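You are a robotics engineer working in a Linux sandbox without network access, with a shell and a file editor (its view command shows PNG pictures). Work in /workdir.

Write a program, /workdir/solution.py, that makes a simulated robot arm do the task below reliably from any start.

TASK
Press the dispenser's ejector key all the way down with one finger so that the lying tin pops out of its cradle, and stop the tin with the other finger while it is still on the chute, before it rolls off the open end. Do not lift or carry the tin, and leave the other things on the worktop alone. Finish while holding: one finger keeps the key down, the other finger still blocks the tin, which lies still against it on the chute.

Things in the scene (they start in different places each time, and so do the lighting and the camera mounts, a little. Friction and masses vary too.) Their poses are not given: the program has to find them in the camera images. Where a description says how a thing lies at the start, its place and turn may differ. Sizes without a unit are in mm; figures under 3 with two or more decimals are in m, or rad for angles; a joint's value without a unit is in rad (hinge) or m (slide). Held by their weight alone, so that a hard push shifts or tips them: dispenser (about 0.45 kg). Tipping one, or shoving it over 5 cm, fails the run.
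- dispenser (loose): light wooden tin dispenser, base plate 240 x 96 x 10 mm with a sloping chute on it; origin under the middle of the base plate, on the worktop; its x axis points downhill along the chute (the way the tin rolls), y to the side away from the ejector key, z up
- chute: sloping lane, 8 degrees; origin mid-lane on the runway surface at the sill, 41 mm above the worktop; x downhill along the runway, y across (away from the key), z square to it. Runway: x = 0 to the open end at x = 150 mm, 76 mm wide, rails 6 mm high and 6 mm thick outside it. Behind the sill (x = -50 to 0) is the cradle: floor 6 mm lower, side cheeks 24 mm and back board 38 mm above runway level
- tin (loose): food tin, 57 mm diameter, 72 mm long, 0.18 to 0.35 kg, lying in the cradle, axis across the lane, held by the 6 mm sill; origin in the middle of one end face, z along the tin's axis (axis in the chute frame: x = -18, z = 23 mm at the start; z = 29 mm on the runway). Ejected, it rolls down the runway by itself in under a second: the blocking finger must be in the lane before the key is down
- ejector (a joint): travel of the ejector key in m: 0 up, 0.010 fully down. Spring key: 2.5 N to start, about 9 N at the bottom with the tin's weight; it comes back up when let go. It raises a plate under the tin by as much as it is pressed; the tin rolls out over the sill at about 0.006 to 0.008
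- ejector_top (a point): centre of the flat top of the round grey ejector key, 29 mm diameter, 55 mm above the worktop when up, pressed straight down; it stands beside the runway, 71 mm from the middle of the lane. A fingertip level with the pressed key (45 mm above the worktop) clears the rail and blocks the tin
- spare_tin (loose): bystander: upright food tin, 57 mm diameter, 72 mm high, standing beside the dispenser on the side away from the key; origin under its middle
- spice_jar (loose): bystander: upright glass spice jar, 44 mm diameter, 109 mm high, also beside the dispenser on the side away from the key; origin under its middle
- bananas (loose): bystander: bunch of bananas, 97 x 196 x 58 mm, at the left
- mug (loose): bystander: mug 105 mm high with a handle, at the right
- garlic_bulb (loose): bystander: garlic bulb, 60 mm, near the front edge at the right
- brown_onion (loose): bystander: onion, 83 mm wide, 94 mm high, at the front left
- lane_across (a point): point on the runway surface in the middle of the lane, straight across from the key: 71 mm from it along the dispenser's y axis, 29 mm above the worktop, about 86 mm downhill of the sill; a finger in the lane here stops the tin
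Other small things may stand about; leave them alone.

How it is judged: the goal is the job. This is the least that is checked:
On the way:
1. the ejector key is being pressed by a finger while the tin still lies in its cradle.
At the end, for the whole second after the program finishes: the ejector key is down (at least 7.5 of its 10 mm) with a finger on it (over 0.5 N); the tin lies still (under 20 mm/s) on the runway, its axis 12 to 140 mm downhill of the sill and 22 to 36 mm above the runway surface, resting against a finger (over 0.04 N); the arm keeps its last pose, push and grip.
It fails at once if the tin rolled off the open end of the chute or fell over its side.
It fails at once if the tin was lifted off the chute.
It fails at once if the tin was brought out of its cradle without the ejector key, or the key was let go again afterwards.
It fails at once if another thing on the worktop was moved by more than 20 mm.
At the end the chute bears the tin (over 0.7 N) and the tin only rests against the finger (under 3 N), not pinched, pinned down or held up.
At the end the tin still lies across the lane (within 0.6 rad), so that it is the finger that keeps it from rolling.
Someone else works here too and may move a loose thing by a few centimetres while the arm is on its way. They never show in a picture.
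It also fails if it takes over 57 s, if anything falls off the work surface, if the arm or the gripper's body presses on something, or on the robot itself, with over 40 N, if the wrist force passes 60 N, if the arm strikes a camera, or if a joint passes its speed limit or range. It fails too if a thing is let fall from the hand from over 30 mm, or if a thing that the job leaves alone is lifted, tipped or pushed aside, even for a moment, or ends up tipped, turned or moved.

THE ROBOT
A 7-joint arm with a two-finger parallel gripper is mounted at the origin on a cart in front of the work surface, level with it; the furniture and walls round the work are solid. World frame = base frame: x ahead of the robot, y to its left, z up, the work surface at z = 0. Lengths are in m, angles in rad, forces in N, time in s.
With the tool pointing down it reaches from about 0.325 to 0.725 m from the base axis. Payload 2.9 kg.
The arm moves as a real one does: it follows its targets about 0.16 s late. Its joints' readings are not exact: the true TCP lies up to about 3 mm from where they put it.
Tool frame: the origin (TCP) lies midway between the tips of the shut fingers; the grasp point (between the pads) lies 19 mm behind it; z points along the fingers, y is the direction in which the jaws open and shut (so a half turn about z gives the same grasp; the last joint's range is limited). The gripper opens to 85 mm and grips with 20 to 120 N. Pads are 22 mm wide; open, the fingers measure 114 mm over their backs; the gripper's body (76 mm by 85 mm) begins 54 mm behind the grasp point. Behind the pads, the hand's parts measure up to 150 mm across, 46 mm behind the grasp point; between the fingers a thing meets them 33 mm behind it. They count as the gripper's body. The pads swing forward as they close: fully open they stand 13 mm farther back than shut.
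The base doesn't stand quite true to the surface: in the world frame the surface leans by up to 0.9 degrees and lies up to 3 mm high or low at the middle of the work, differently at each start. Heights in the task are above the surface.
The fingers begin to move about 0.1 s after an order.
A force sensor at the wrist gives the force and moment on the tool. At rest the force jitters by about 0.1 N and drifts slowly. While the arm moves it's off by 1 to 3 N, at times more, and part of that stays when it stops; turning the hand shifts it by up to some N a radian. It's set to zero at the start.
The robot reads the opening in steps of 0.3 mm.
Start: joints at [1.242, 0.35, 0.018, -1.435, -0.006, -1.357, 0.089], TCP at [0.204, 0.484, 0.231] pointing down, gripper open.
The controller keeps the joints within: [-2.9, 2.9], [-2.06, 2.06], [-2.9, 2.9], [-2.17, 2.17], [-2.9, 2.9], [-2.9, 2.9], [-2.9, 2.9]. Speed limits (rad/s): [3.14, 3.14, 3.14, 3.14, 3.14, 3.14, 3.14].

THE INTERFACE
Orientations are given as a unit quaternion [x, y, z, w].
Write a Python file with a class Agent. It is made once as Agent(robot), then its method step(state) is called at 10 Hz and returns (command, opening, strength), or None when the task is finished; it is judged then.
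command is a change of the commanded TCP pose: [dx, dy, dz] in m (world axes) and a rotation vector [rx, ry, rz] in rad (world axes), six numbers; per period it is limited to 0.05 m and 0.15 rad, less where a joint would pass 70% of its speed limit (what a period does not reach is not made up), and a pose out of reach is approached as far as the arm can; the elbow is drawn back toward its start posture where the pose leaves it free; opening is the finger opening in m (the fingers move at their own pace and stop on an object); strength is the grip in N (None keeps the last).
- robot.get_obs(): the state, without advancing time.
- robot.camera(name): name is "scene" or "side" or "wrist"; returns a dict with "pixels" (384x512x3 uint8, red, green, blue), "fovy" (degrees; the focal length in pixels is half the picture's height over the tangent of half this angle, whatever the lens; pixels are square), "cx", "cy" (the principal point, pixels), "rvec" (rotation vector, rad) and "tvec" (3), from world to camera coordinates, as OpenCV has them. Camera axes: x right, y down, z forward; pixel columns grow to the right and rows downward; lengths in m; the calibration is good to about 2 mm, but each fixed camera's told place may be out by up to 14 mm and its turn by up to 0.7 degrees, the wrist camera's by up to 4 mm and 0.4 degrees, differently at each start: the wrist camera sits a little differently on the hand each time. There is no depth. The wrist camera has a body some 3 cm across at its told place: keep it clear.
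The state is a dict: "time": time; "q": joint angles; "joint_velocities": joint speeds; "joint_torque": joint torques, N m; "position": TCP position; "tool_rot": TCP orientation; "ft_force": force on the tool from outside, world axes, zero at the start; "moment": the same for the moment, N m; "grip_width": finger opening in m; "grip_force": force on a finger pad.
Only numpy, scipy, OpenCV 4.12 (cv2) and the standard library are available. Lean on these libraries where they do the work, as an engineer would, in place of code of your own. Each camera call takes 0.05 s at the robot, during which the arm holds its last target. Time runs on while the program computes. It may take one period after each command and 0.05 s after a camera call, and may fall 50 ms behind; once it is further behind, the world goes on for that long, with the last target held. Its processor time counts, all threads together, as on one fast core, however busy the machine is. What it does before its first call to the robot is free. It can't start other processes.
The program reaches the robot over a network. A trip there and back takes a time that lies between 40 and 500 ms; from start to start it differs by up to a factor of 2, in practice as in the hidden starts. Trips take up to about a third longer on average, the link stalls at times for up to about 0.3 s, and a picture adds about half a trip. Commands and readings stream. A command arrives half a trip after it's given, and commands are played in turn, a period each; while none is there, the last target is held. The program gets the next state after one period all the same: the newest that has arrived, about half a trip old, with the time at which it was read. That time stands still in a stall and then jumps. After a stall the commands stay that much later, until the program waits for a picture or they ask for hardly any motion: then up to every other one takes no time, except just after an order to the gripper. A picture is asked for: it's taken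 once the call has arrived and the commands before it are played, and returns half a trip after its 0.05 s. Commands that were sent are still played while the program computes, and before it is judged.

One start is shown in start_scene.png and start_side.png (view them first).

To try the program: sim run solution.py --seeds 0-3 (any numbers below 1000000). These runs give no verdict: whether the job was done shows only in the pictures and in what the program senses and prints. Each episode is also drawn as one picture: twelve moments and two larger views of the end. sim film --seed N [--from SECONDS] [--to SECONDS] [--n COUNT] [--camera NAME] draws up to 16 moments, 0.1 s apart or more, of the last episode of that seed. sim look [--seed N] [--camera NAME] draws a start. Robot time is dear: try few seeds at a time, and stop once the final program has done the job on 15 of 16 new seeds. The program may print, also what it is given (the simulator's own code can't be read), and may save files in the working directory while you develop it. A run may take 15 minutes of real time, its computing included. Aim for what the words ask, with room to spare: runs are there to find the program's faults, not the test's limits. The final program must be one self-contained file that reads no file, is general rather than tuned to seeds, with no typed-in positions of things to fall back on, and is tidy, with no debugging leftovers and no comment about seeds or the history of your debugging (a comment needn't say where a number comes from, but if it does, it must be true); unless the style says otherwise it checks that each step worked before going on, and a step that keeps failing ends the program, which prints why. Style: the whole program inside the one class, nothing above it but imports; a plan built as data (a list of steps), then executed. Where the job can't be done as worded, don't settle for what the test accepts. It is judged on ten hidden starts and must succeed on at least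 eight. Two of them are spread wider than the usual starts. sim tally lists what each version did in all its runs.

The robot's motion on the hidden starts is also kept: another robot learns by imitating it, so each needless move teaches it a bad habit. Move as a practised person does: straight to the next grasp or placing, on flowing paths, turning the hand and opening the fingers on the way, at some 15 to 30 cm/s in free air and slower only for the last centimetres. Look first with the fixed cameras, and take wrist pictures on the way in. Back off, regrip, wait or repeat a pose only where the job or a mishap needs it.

View /workdir/start_scene.png

View /workdir/start_side.png

```bash
cd /workdir; ls -la; sim --help; sim run --help; sim look --help; sim film --help; nproc; python3 -V
```

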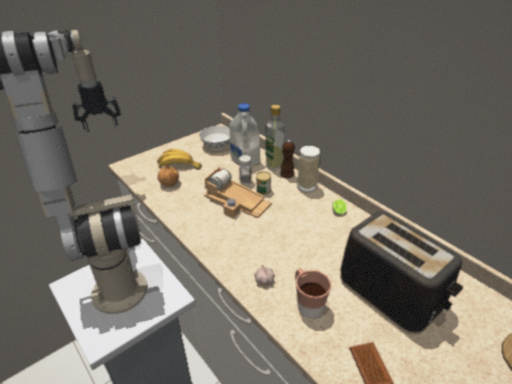

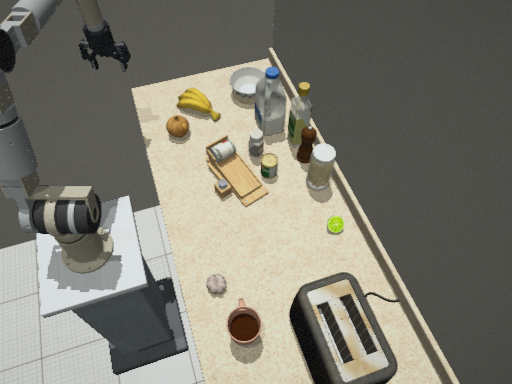

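```text
total 624
drwxr-xr-x  3 agent agent   4096 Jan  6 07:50 .
drwxr-xr-x 23 root  root    4096 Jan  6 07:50 ..
drwxr-xr-x  2 agent agent   4096 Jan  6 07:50 pics
-rw-r--r--  1 agent agent 301994 Jan  1  1970 start_scene.png
-rw-r--r--  1 agent agent 320158 Jan  1  1970 start_side.png
usage: sim [-h] {run,look,film,tally} ...

positional arguments:
  {run,look,film,tally}

options:
  -h, --help            show this help message and exit
usage: sim run [-h] [--seeds SEEDS] [--film] program

positional arguments:
  program

options:
  -h, --help     show this help message and exit
  --seeds SEEDS
  --film
usage: sim look [-h] [--seed SEED] [--camera CAMERA]

options:
  -h, --help       show this help message and exit
  --seed SEED
  --camera CAMERA
usage: sim film [-h] [--seed SEED] [--from START] [--to STOP] [--n N]
                [--camera CAMERA]

options:
  -h, --help       show this help message and exit
  --seed SEED
  --from START
  --to STOP
  --n N
  --camera CAMERA
4
Python 3.13.15
```

```bash
cd /workdir; for s in 0 1 2 3 4 5; do sim look --seed $s; done; sim look --seed 0 --camera wrist; sim tally; ls pics; python3 -c "import cv2,scipy,numpy;print(cv2.__version__,scipy.__version__,numpy.__version__)"; pip list 2>/dev/null
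```

```text
picture: /workdir/pics/look_1.png
picture: /workdir/pics/look_2.png
picture: /workdir/pics/look_3.png
picture: /workdir/pics/look_4.png
picture: /workdir/pics/look_5.png
picture: /workdir/pics/look_6.png
picture: /workdir/pics/look_7.png
no runs yet
look_1.png
look_2.png
look_3.png
look_4.png
look_5.png
look_6.png
look_7.png
4.12.0 1.16.1 2.3.5
```

```bash
cd /workdir; python3 -c "
import cv2,numpy as np
ims=[cv2.imread(f'pics/look_{i}.png') for i in range(1,8)]
print([i.shape for i in ims])
cv2.imwrite('m.png',np.vstack([np.hstack(ims[:3]),np.hstack(ims[3:6])]))"
```

View /workdir/m.png

View /workdir/pics/look_7.png

```text
[(384, 512, 3), (384, 512, 3), (384, 512, 3), (384, 512, 3), (384, 512, 3), (384, 512, 3), (384, 512, 3)]
```

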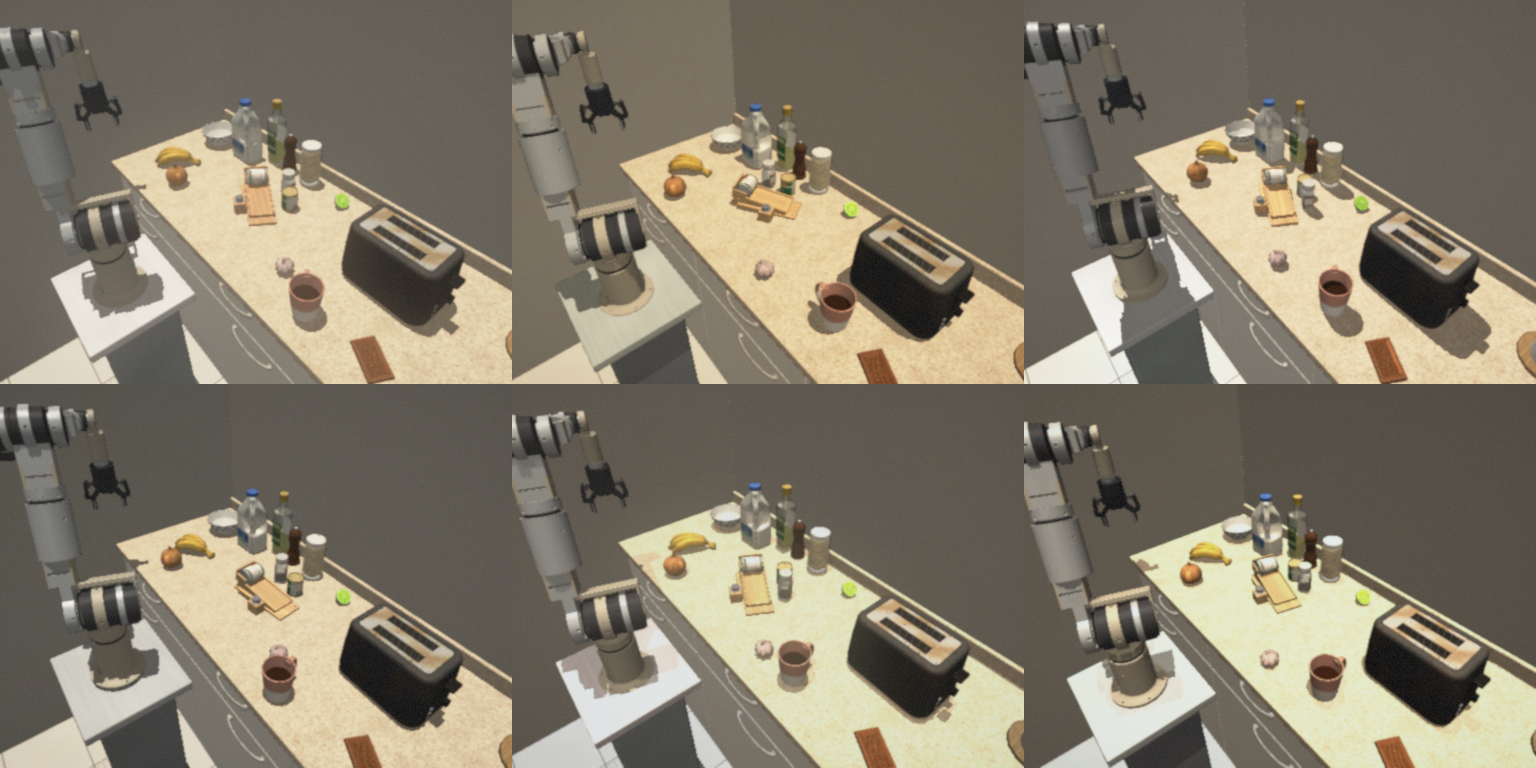

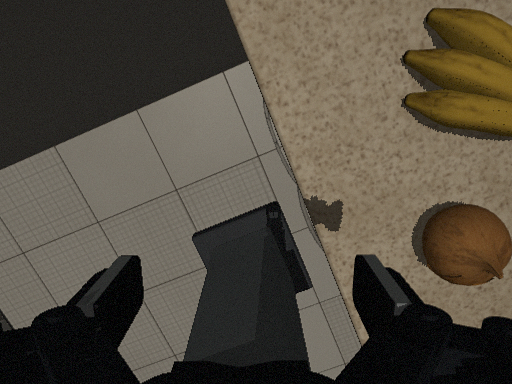

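```bash
cd /workdir; mkdir -p data; cat > probe0.py <<'E'
import numpy as np, pickle, time, os
class Agent:
    def __init__(s, robot): s.r=robot
    def step(s, st):
        d={'st':st}
        for n in ('scene','side','wrist'):
            d[n]=s.r.camera(n); print(n,{k:v for k,v in d[n].items() if k!='pixels'}, s.r.get_obs()['time'])
        print(st)
        pickle.dump(d,open('data/p0_%d.pkl'%time.time_ns(),'wb'))
        return None
E
sim run probe0.py --seeds 0-1; ls data
```

```text
seed 0: ran (2.06 s)
  peaks (forces smoothed over 0.04 s; joint_speed as a share of its limit): {'wrist_N': 0.01, 'joint_speed': 0.0}
  printed:
    scene {'fovy': 52.623509827375464, 'cx': 255.8647645937219, 'cy': 192.7070044924481, 'rvec': array([ 2.09973243, -0.77155877,  0.33439015]), 'tvec': array([-0.38410827,  0.27606087,  1.12182879])} 0.1917
    side {'fovy': 49.829499460245096, 'cx': 249.20144935986414, 'cy': 181.66180008046982, 'rvec': array([ 2.51005823, -0.45781574,  0.10615786]), 'tvec': array([-0.47278323,  0.20951238,  1.26390393])} 0.4417
    wrist {'fovy': 57.44448993825197, 'cx': 259.35808968286693, 'cy': 194.69099231983276, 'rvec': array([-2.81532039,  0.57087186,  0.07837561]), 'tvec': array([-0.00544272,  0.46856954,  0.51747523])} 0.6833
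    {'time': 0.0, 'q': array([ 1.23984895,  0.3498126 ,  0.02227869, -1.44133685, -0.00614929,
           -1.35565405,  0.09063462]), 'joint_velocities': array([-6.95847068e-04, -1.40329631e-03, -8.95093072e-04,  6.88335063e-05,
           -9.38945594e-05,  9.58695452e-04,  1.81276677e-04]), 'joint_torque': array([-4.13986632e-01, -3.52922298e+01, -1.54867647e+00,  1.23278341e+01,
           -2.09427357e+00, -3.94843856e-02,  1.50034738e-02]), 'position': array([0.20277549, 0.4822342 , 0.22852925]), 'tool_rot': array([ 0.83328997,  0.55282963, -0.00250971,  0.00096676]), 'ft_force': array([0., 0., 0.]), 'moment': array([-0.00348258, -0.00225266, -0.00523835]), 'grip_force': 0.0, 'grip_width': 0.085536}
seed 1: ran (2.28 s)
  peaks (forces smoothed over 0.04 s; joint_speed as a share of its limit): {'wrist_N': 0.44, 'joint_speed': 0.0}
  printed:
    scene {'fovy': 52.623509827375464, 'cx': 255.8647645937219, 'cy': 192.7070044924481, 'rvec': array([ 2.11958791, -0.7505381 ,  0.35258063]), 'tvec': array([-0.40367209,  0.28745187,  1.09365661])} 0.2333
    side {'fovy': 49.829499460245096, 'cx': 249.20144935986414, 'cy': 181.66180008046982, 'rvec': array([ 2.55823063, -0.43330087,  0.09415895]), 'tvec': array([-0.49021803,  0.18011431,  1.28955318])} 0.5417
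    wrist {'fovy': 57.44448993825197, 'cx': 259.35808968286693, 'cy': 194.69099231983276, 'rvec': array([-2.82267902,  0.56415875,  0.083905  ]), 'tvec': array([-0.0016634 ,  0.47189619,  0.51790295])} 0.875
    {'time': 0.0, 'q': array([ 1.24622342e+00,  3.49810518e-01,  2.24231434e-02, -1.43477876e+00,
           -1.10413396e-03, -1.35662449e+00,  9.08943378e-02]), 'joint_velocities': array([-1.80565879e-03, -1.18996377e-03,  2.09673118e-05,  1.93978129e-03,
            1.86694082e-04,  6.38013041e-04,  3.25074207e-04]), 'joint_torque': array([-7.10890184e-01, -3.48294816e+01, -1.24794549e+00,  1.72878376e+01,
           -1.12808172e+00,  1.99363929e-03,  1.47390252e-02]), 'position': array([0.19884776, 0.48613798, 0.2307363 ]), 'tool_rot': array([ 0.83186618,  0.55496639, -0.00189507, -0.00271465]), 'ft_force': array([0., 0., 0.]), 'moment': array([ 0.00516926, -0.01182702,  0.00349914]), 'grip_force': 0.0, 'grip_width': 0.085536}
2 run
p0_1799221957913903641.pkl
p0_1799221958158252885.pkl
```

```bash
cd /workdir; cat > a.py <<'E'
import pickle,glob,cv2,numpy as np
from scipy.spatial.transform import Rotation as R
np.set_printoptions(precision=4,suppress=True)
rows=[]
for f in sorted(glob.glob('data/p0*')):
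    d=pickle.load(open(f,'rb')); st=d['st']; Rt=R.from_quat(st['tool_rot']).as_matrix()
    print(Rt)
    row=[]
    for n in ('scene','side','wrist'):
        c=d[n]; Rc=cv2.Rodrigues(c['rvec'])[0]; C=-Rc.T@c['tvec']; print(n,C,Rc[2])
        if n=='wrist': print(Rt.T@(C-st['position']), '\n', Rt.T@Rc.T)
        else:
            f_=192/np.tan(np.radians(c['fovy']/2)); p=Rc@[.5,.1,.03]+c['tvec']; u,v=(p[:2]/p[2]*f_+[c['cx'],c['cy']]).astype(int)
            row.append(cv2.resize(c['pixels'][v-60:v+60,u-70:u+70,::-1],None,fx=5,fy=5,interpolation=cv2.INTER_CUBIC))
    rows.append(np.hstack(row))
cv2.imwrite('m.png',np.vstack(rows))
E
python3 a.py
```

View /workdir/m.png

```text
[[ 0.3887  0.9213 -0.0031]
 [ 0.9213 -0.3888 -0.0044]
 [-0.0053 -0.0012 -1.    ]]
scene [-0.1381 -0.8294  0.8805] [ 0.4876  0.6328 -0.6016]
side [ 0.286  -0.6733  1.1532] [ 0.1743  0.5315 -0.8289]
wrist [0.2351 0.5421 0.3718] [-0.1051 -0.2487 -0.9629]
[ 0.067   0.0064 -0.1436] 
 [[-0.0008 -0.9643 -0.2649]
 [ 1.     -0.0011  0.001 ]
 [-0.0013 -0.2649  0.9643]]
[[ 0.384   0.9233 -0.0062]
 [ 0.9233 -0.384   0.0024]
 [-0.0001 -0.0066 -1.    ]]
scene [-0.1077 -0.8006  0.8883] [ 0.4889  0.6249 -0.6087]
side [ 0.3182 -0.6585  1.1836] [ 0.1528  0.4998 -0.8526]
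wrist [0.2315 0.5452 0.3743] [-0.1069 -0.2425 -0.9642]
[ 0.067   0.0065 -0.1437] 
 [[-0.0011 -0.9643 -0.2648]
 [ 1.     -0.0014  0.0009]
 [-0.0012 -0.2648  0.9643]]
```

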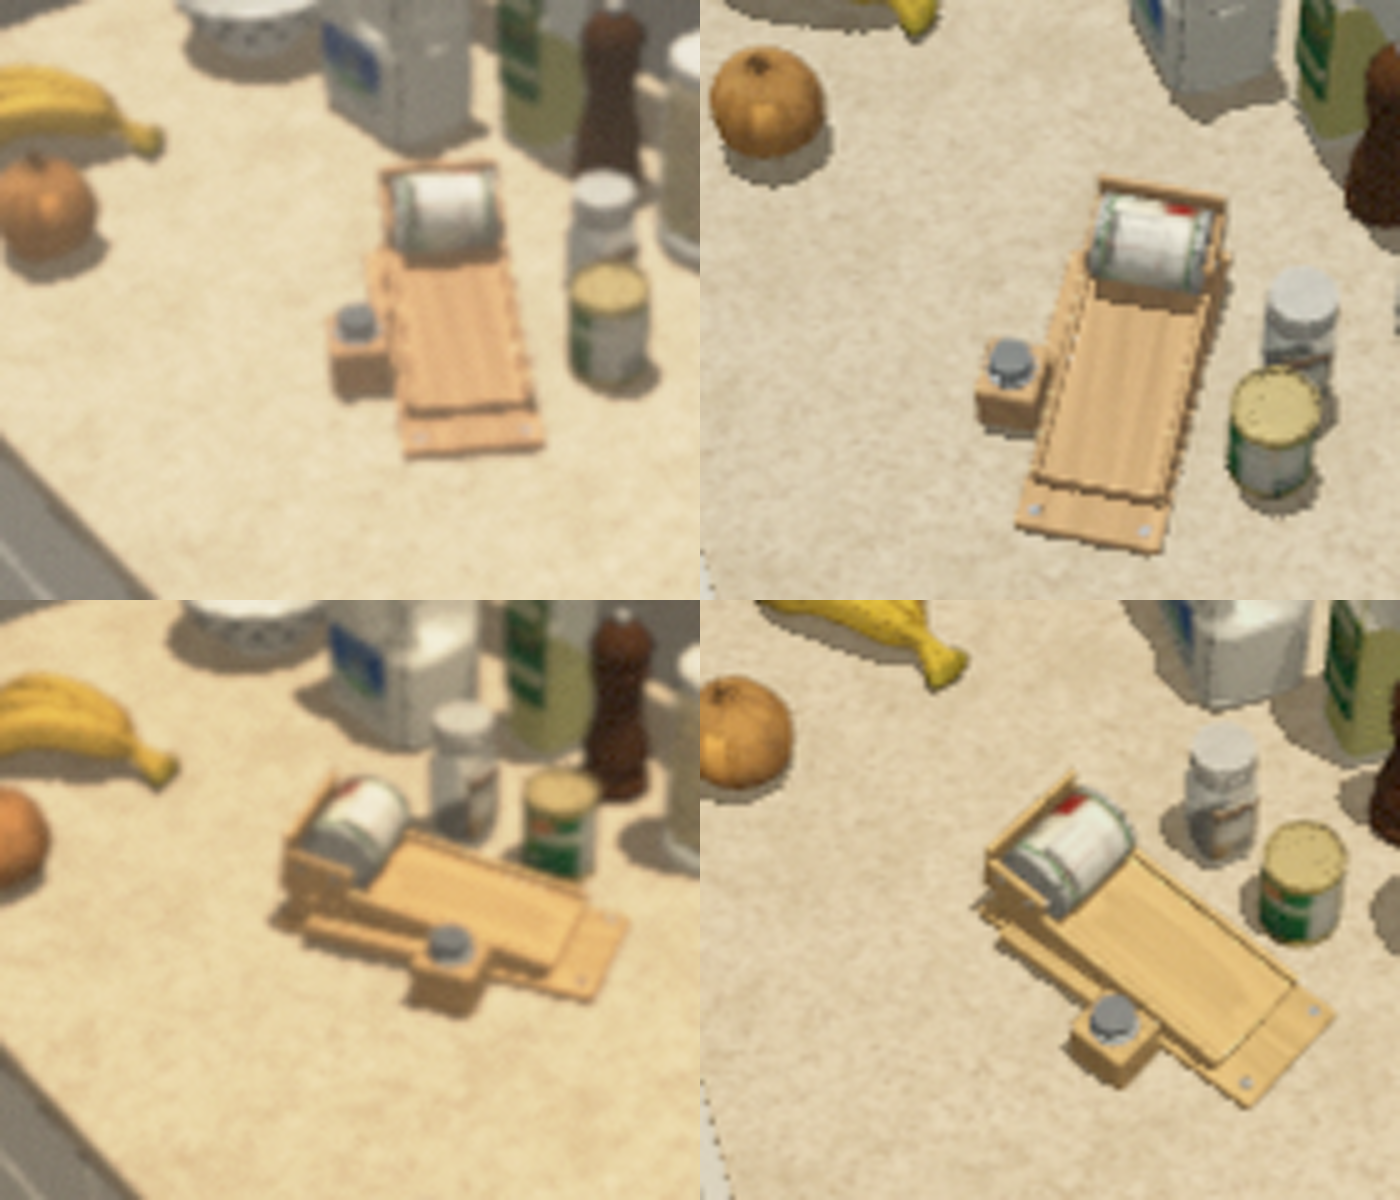

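```bash
cd /workdir; cat > probe1.py <<'E'
import numpy as np, pickle, time, cv2
from scipy.spatial.transform import Rotation as R
def cam(c):
    f=192/np.tan(np.radians(c['fovy']/2)); Rc=cv2.Rodrigues(c['rvec'])[0]
    return np.array([[f,0,c['cx']],[0,f,c['cy']],[0,0,1]]),Rc,c['tvec']
def warm(px):
    p=px.astype(np.float32)+8; return np.log(p[...,0]/p[...,2])
def coarse(c):
    K,Rc,t=cam(c); C=-Rc.T@t; s=.004; x0,y0=.2,-.3; h=.03
    H=K@np.c_[Rc[:,0]*s,Rc[:,1]*s,Rc@[x0,y0,h]+t]
    im=cv2.warpPerspective(cv2.GaussianBlur(warm(c['pixels']),(0,0),.7),H,(160,200),flags=cv2.INTER_LINEAR|cv2.WARP_INVERSE_MAP)
    im=np.clip(im-np.median(im[50:150,40:100]),-.3,.45)
    d=np.array([.5,.1,h])-C; sh=d[:2]/d[2]
    def box(xa,xb,ya,yb,za,zb): return np.array([[x,y,z] for x in(xa,xb) for y in(ya,yb) for z in(za,zb)])/1000
    a=np.linspace(0,6.28,16)
    run=np.array([[x,y,z] for x,zt in((-60,44),(88,23)) for y in(-44,44) for z in(10,zt)])/1000
    tin=np.array([[-75+28.5*np.cos(k),y,66+28.5*np.sin(k)] for k in a for y in(-36,36)])/1000
    key=np.array([[25+14.5*np.cos(k),-71+14.5*np.sin(k),z] for k in a for z in(45,55)])/1000
    parts=[(box(-120,120,-48,48,0,10),1),(run,1),(box(-112,-60,-44,44,10,70),1),(box(3,47,-93,-49,0,40),1),(tin,-.6),(key,-1)]
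    best=[]
    for yaw in np.radians(np.arange(-180,180,6)):
        T=np.zeros((81,81),np.float32); Rz=R.from_rotvec([0,0,yaw]).as_matrix()
        for P,v in parts:
            W=P@Rz.T; q=(W[:,:2]-(W[:,2:]-h)*sh)/s+40
            cv2.fillConvexPoly(T,cv2.convexHull((q*16).astype(np.int32)),v,shift=4)
        m=cv2.matchTemplate(im,T,cv2.TM_CCOEFF_NORMED); _,v,_,l=cv2.minMaxLoc(m)
        best.append((v,x0+(l[0]+40)*s,y0+(l[1]+40)*s,yaw))
    return max(best)
class Agent:
    def __init__(s, robot): s.r=robot; s.g=s.run(); next(s.g)
    def step(s,st):
        s.log.append((st,s.p.copy() if s.p is not None else None))
        try: return s.g.send(st)
        except StopIteration:
            pickle.dump({'pics':s.pics,'log':s.log},open('data/p1_%d.pkl'%time.time_ns(),'wb')); return None
    def pic(s,n): c=s.r.camera(n); s.pics.append((n,c,s.r.get_obs())); return c
    def move(s,p,Rg,T):
        p0=s.p.copy(); rv=(Rg*s.R.inv()).as_rotvec(); n=int(T*10); u=np.linspace(0,1,n+1); u=u*u*(3-2*u)
        for du in np.diff(u):
            s.p=s.p+(p-p0)*du
            s.st=yield (np.r_[(p-p0)*du,rv*du],.064,40)
        s.R=Rg
    def run(s):
        s.log=[];s.pics=[];s.p=None
        s.st=yield
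        s.p=s.st['position'].copy(); s.R=R.from_quat(s.st['tool_rot'])
        s.pic('scene'); v,x,y,yaw=coarse(s.pic('side')); print(v,x,y,yaw)
        Rz=R.from_rotvec([0,0,yaw]); Rg=R.from_rotvec([0,0,yaw+np.pi])*R.from_rotvec([np.pi,0,0])
        for loc,T in (([.0,-.035,.23],2.6),([.025,-.035,.16],.7),([.025,-.035,.11],.6)):
            yield from s.move(np.array([x,y,0])+Rz.apply(loc),Rg,T)
            s.pic('wrist')
            yield from s.move(s.p,Rg,.6)
            s.pic('wrist')
            print(s.st['position']-s.p, s.st['q'],s.st['ft_force'])
        s.pic('side')
E
python3 -c "
from probe1 import *
import glob
for f in sorted(glob.glob('data/p0*')):
    d=pickle.load(open(f,'rb'))
    for n in('side','scene'):
        t=time.process_time();print(coarse(d[n]),time.process_time()-t)
"
```

```text
(0.7997621297836304, 0.528, 0.040000000000000036, np.float64(-2.0943951023931953)) 0.09659669999999987
(0.8196681141853333, 0.548, 0.04800000000000004, np.float64(-2.199114857512855)) 0.033199489000000026
(0.7879287600517273, 0.556, 0.04800000000000004, np.float64(-1.0471975511965976)) 0.03352239800000012
(0.7757312655448914, 0.56, 0.064, np.float64(-1.0471975511965976)) 0.034145188000000104
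```

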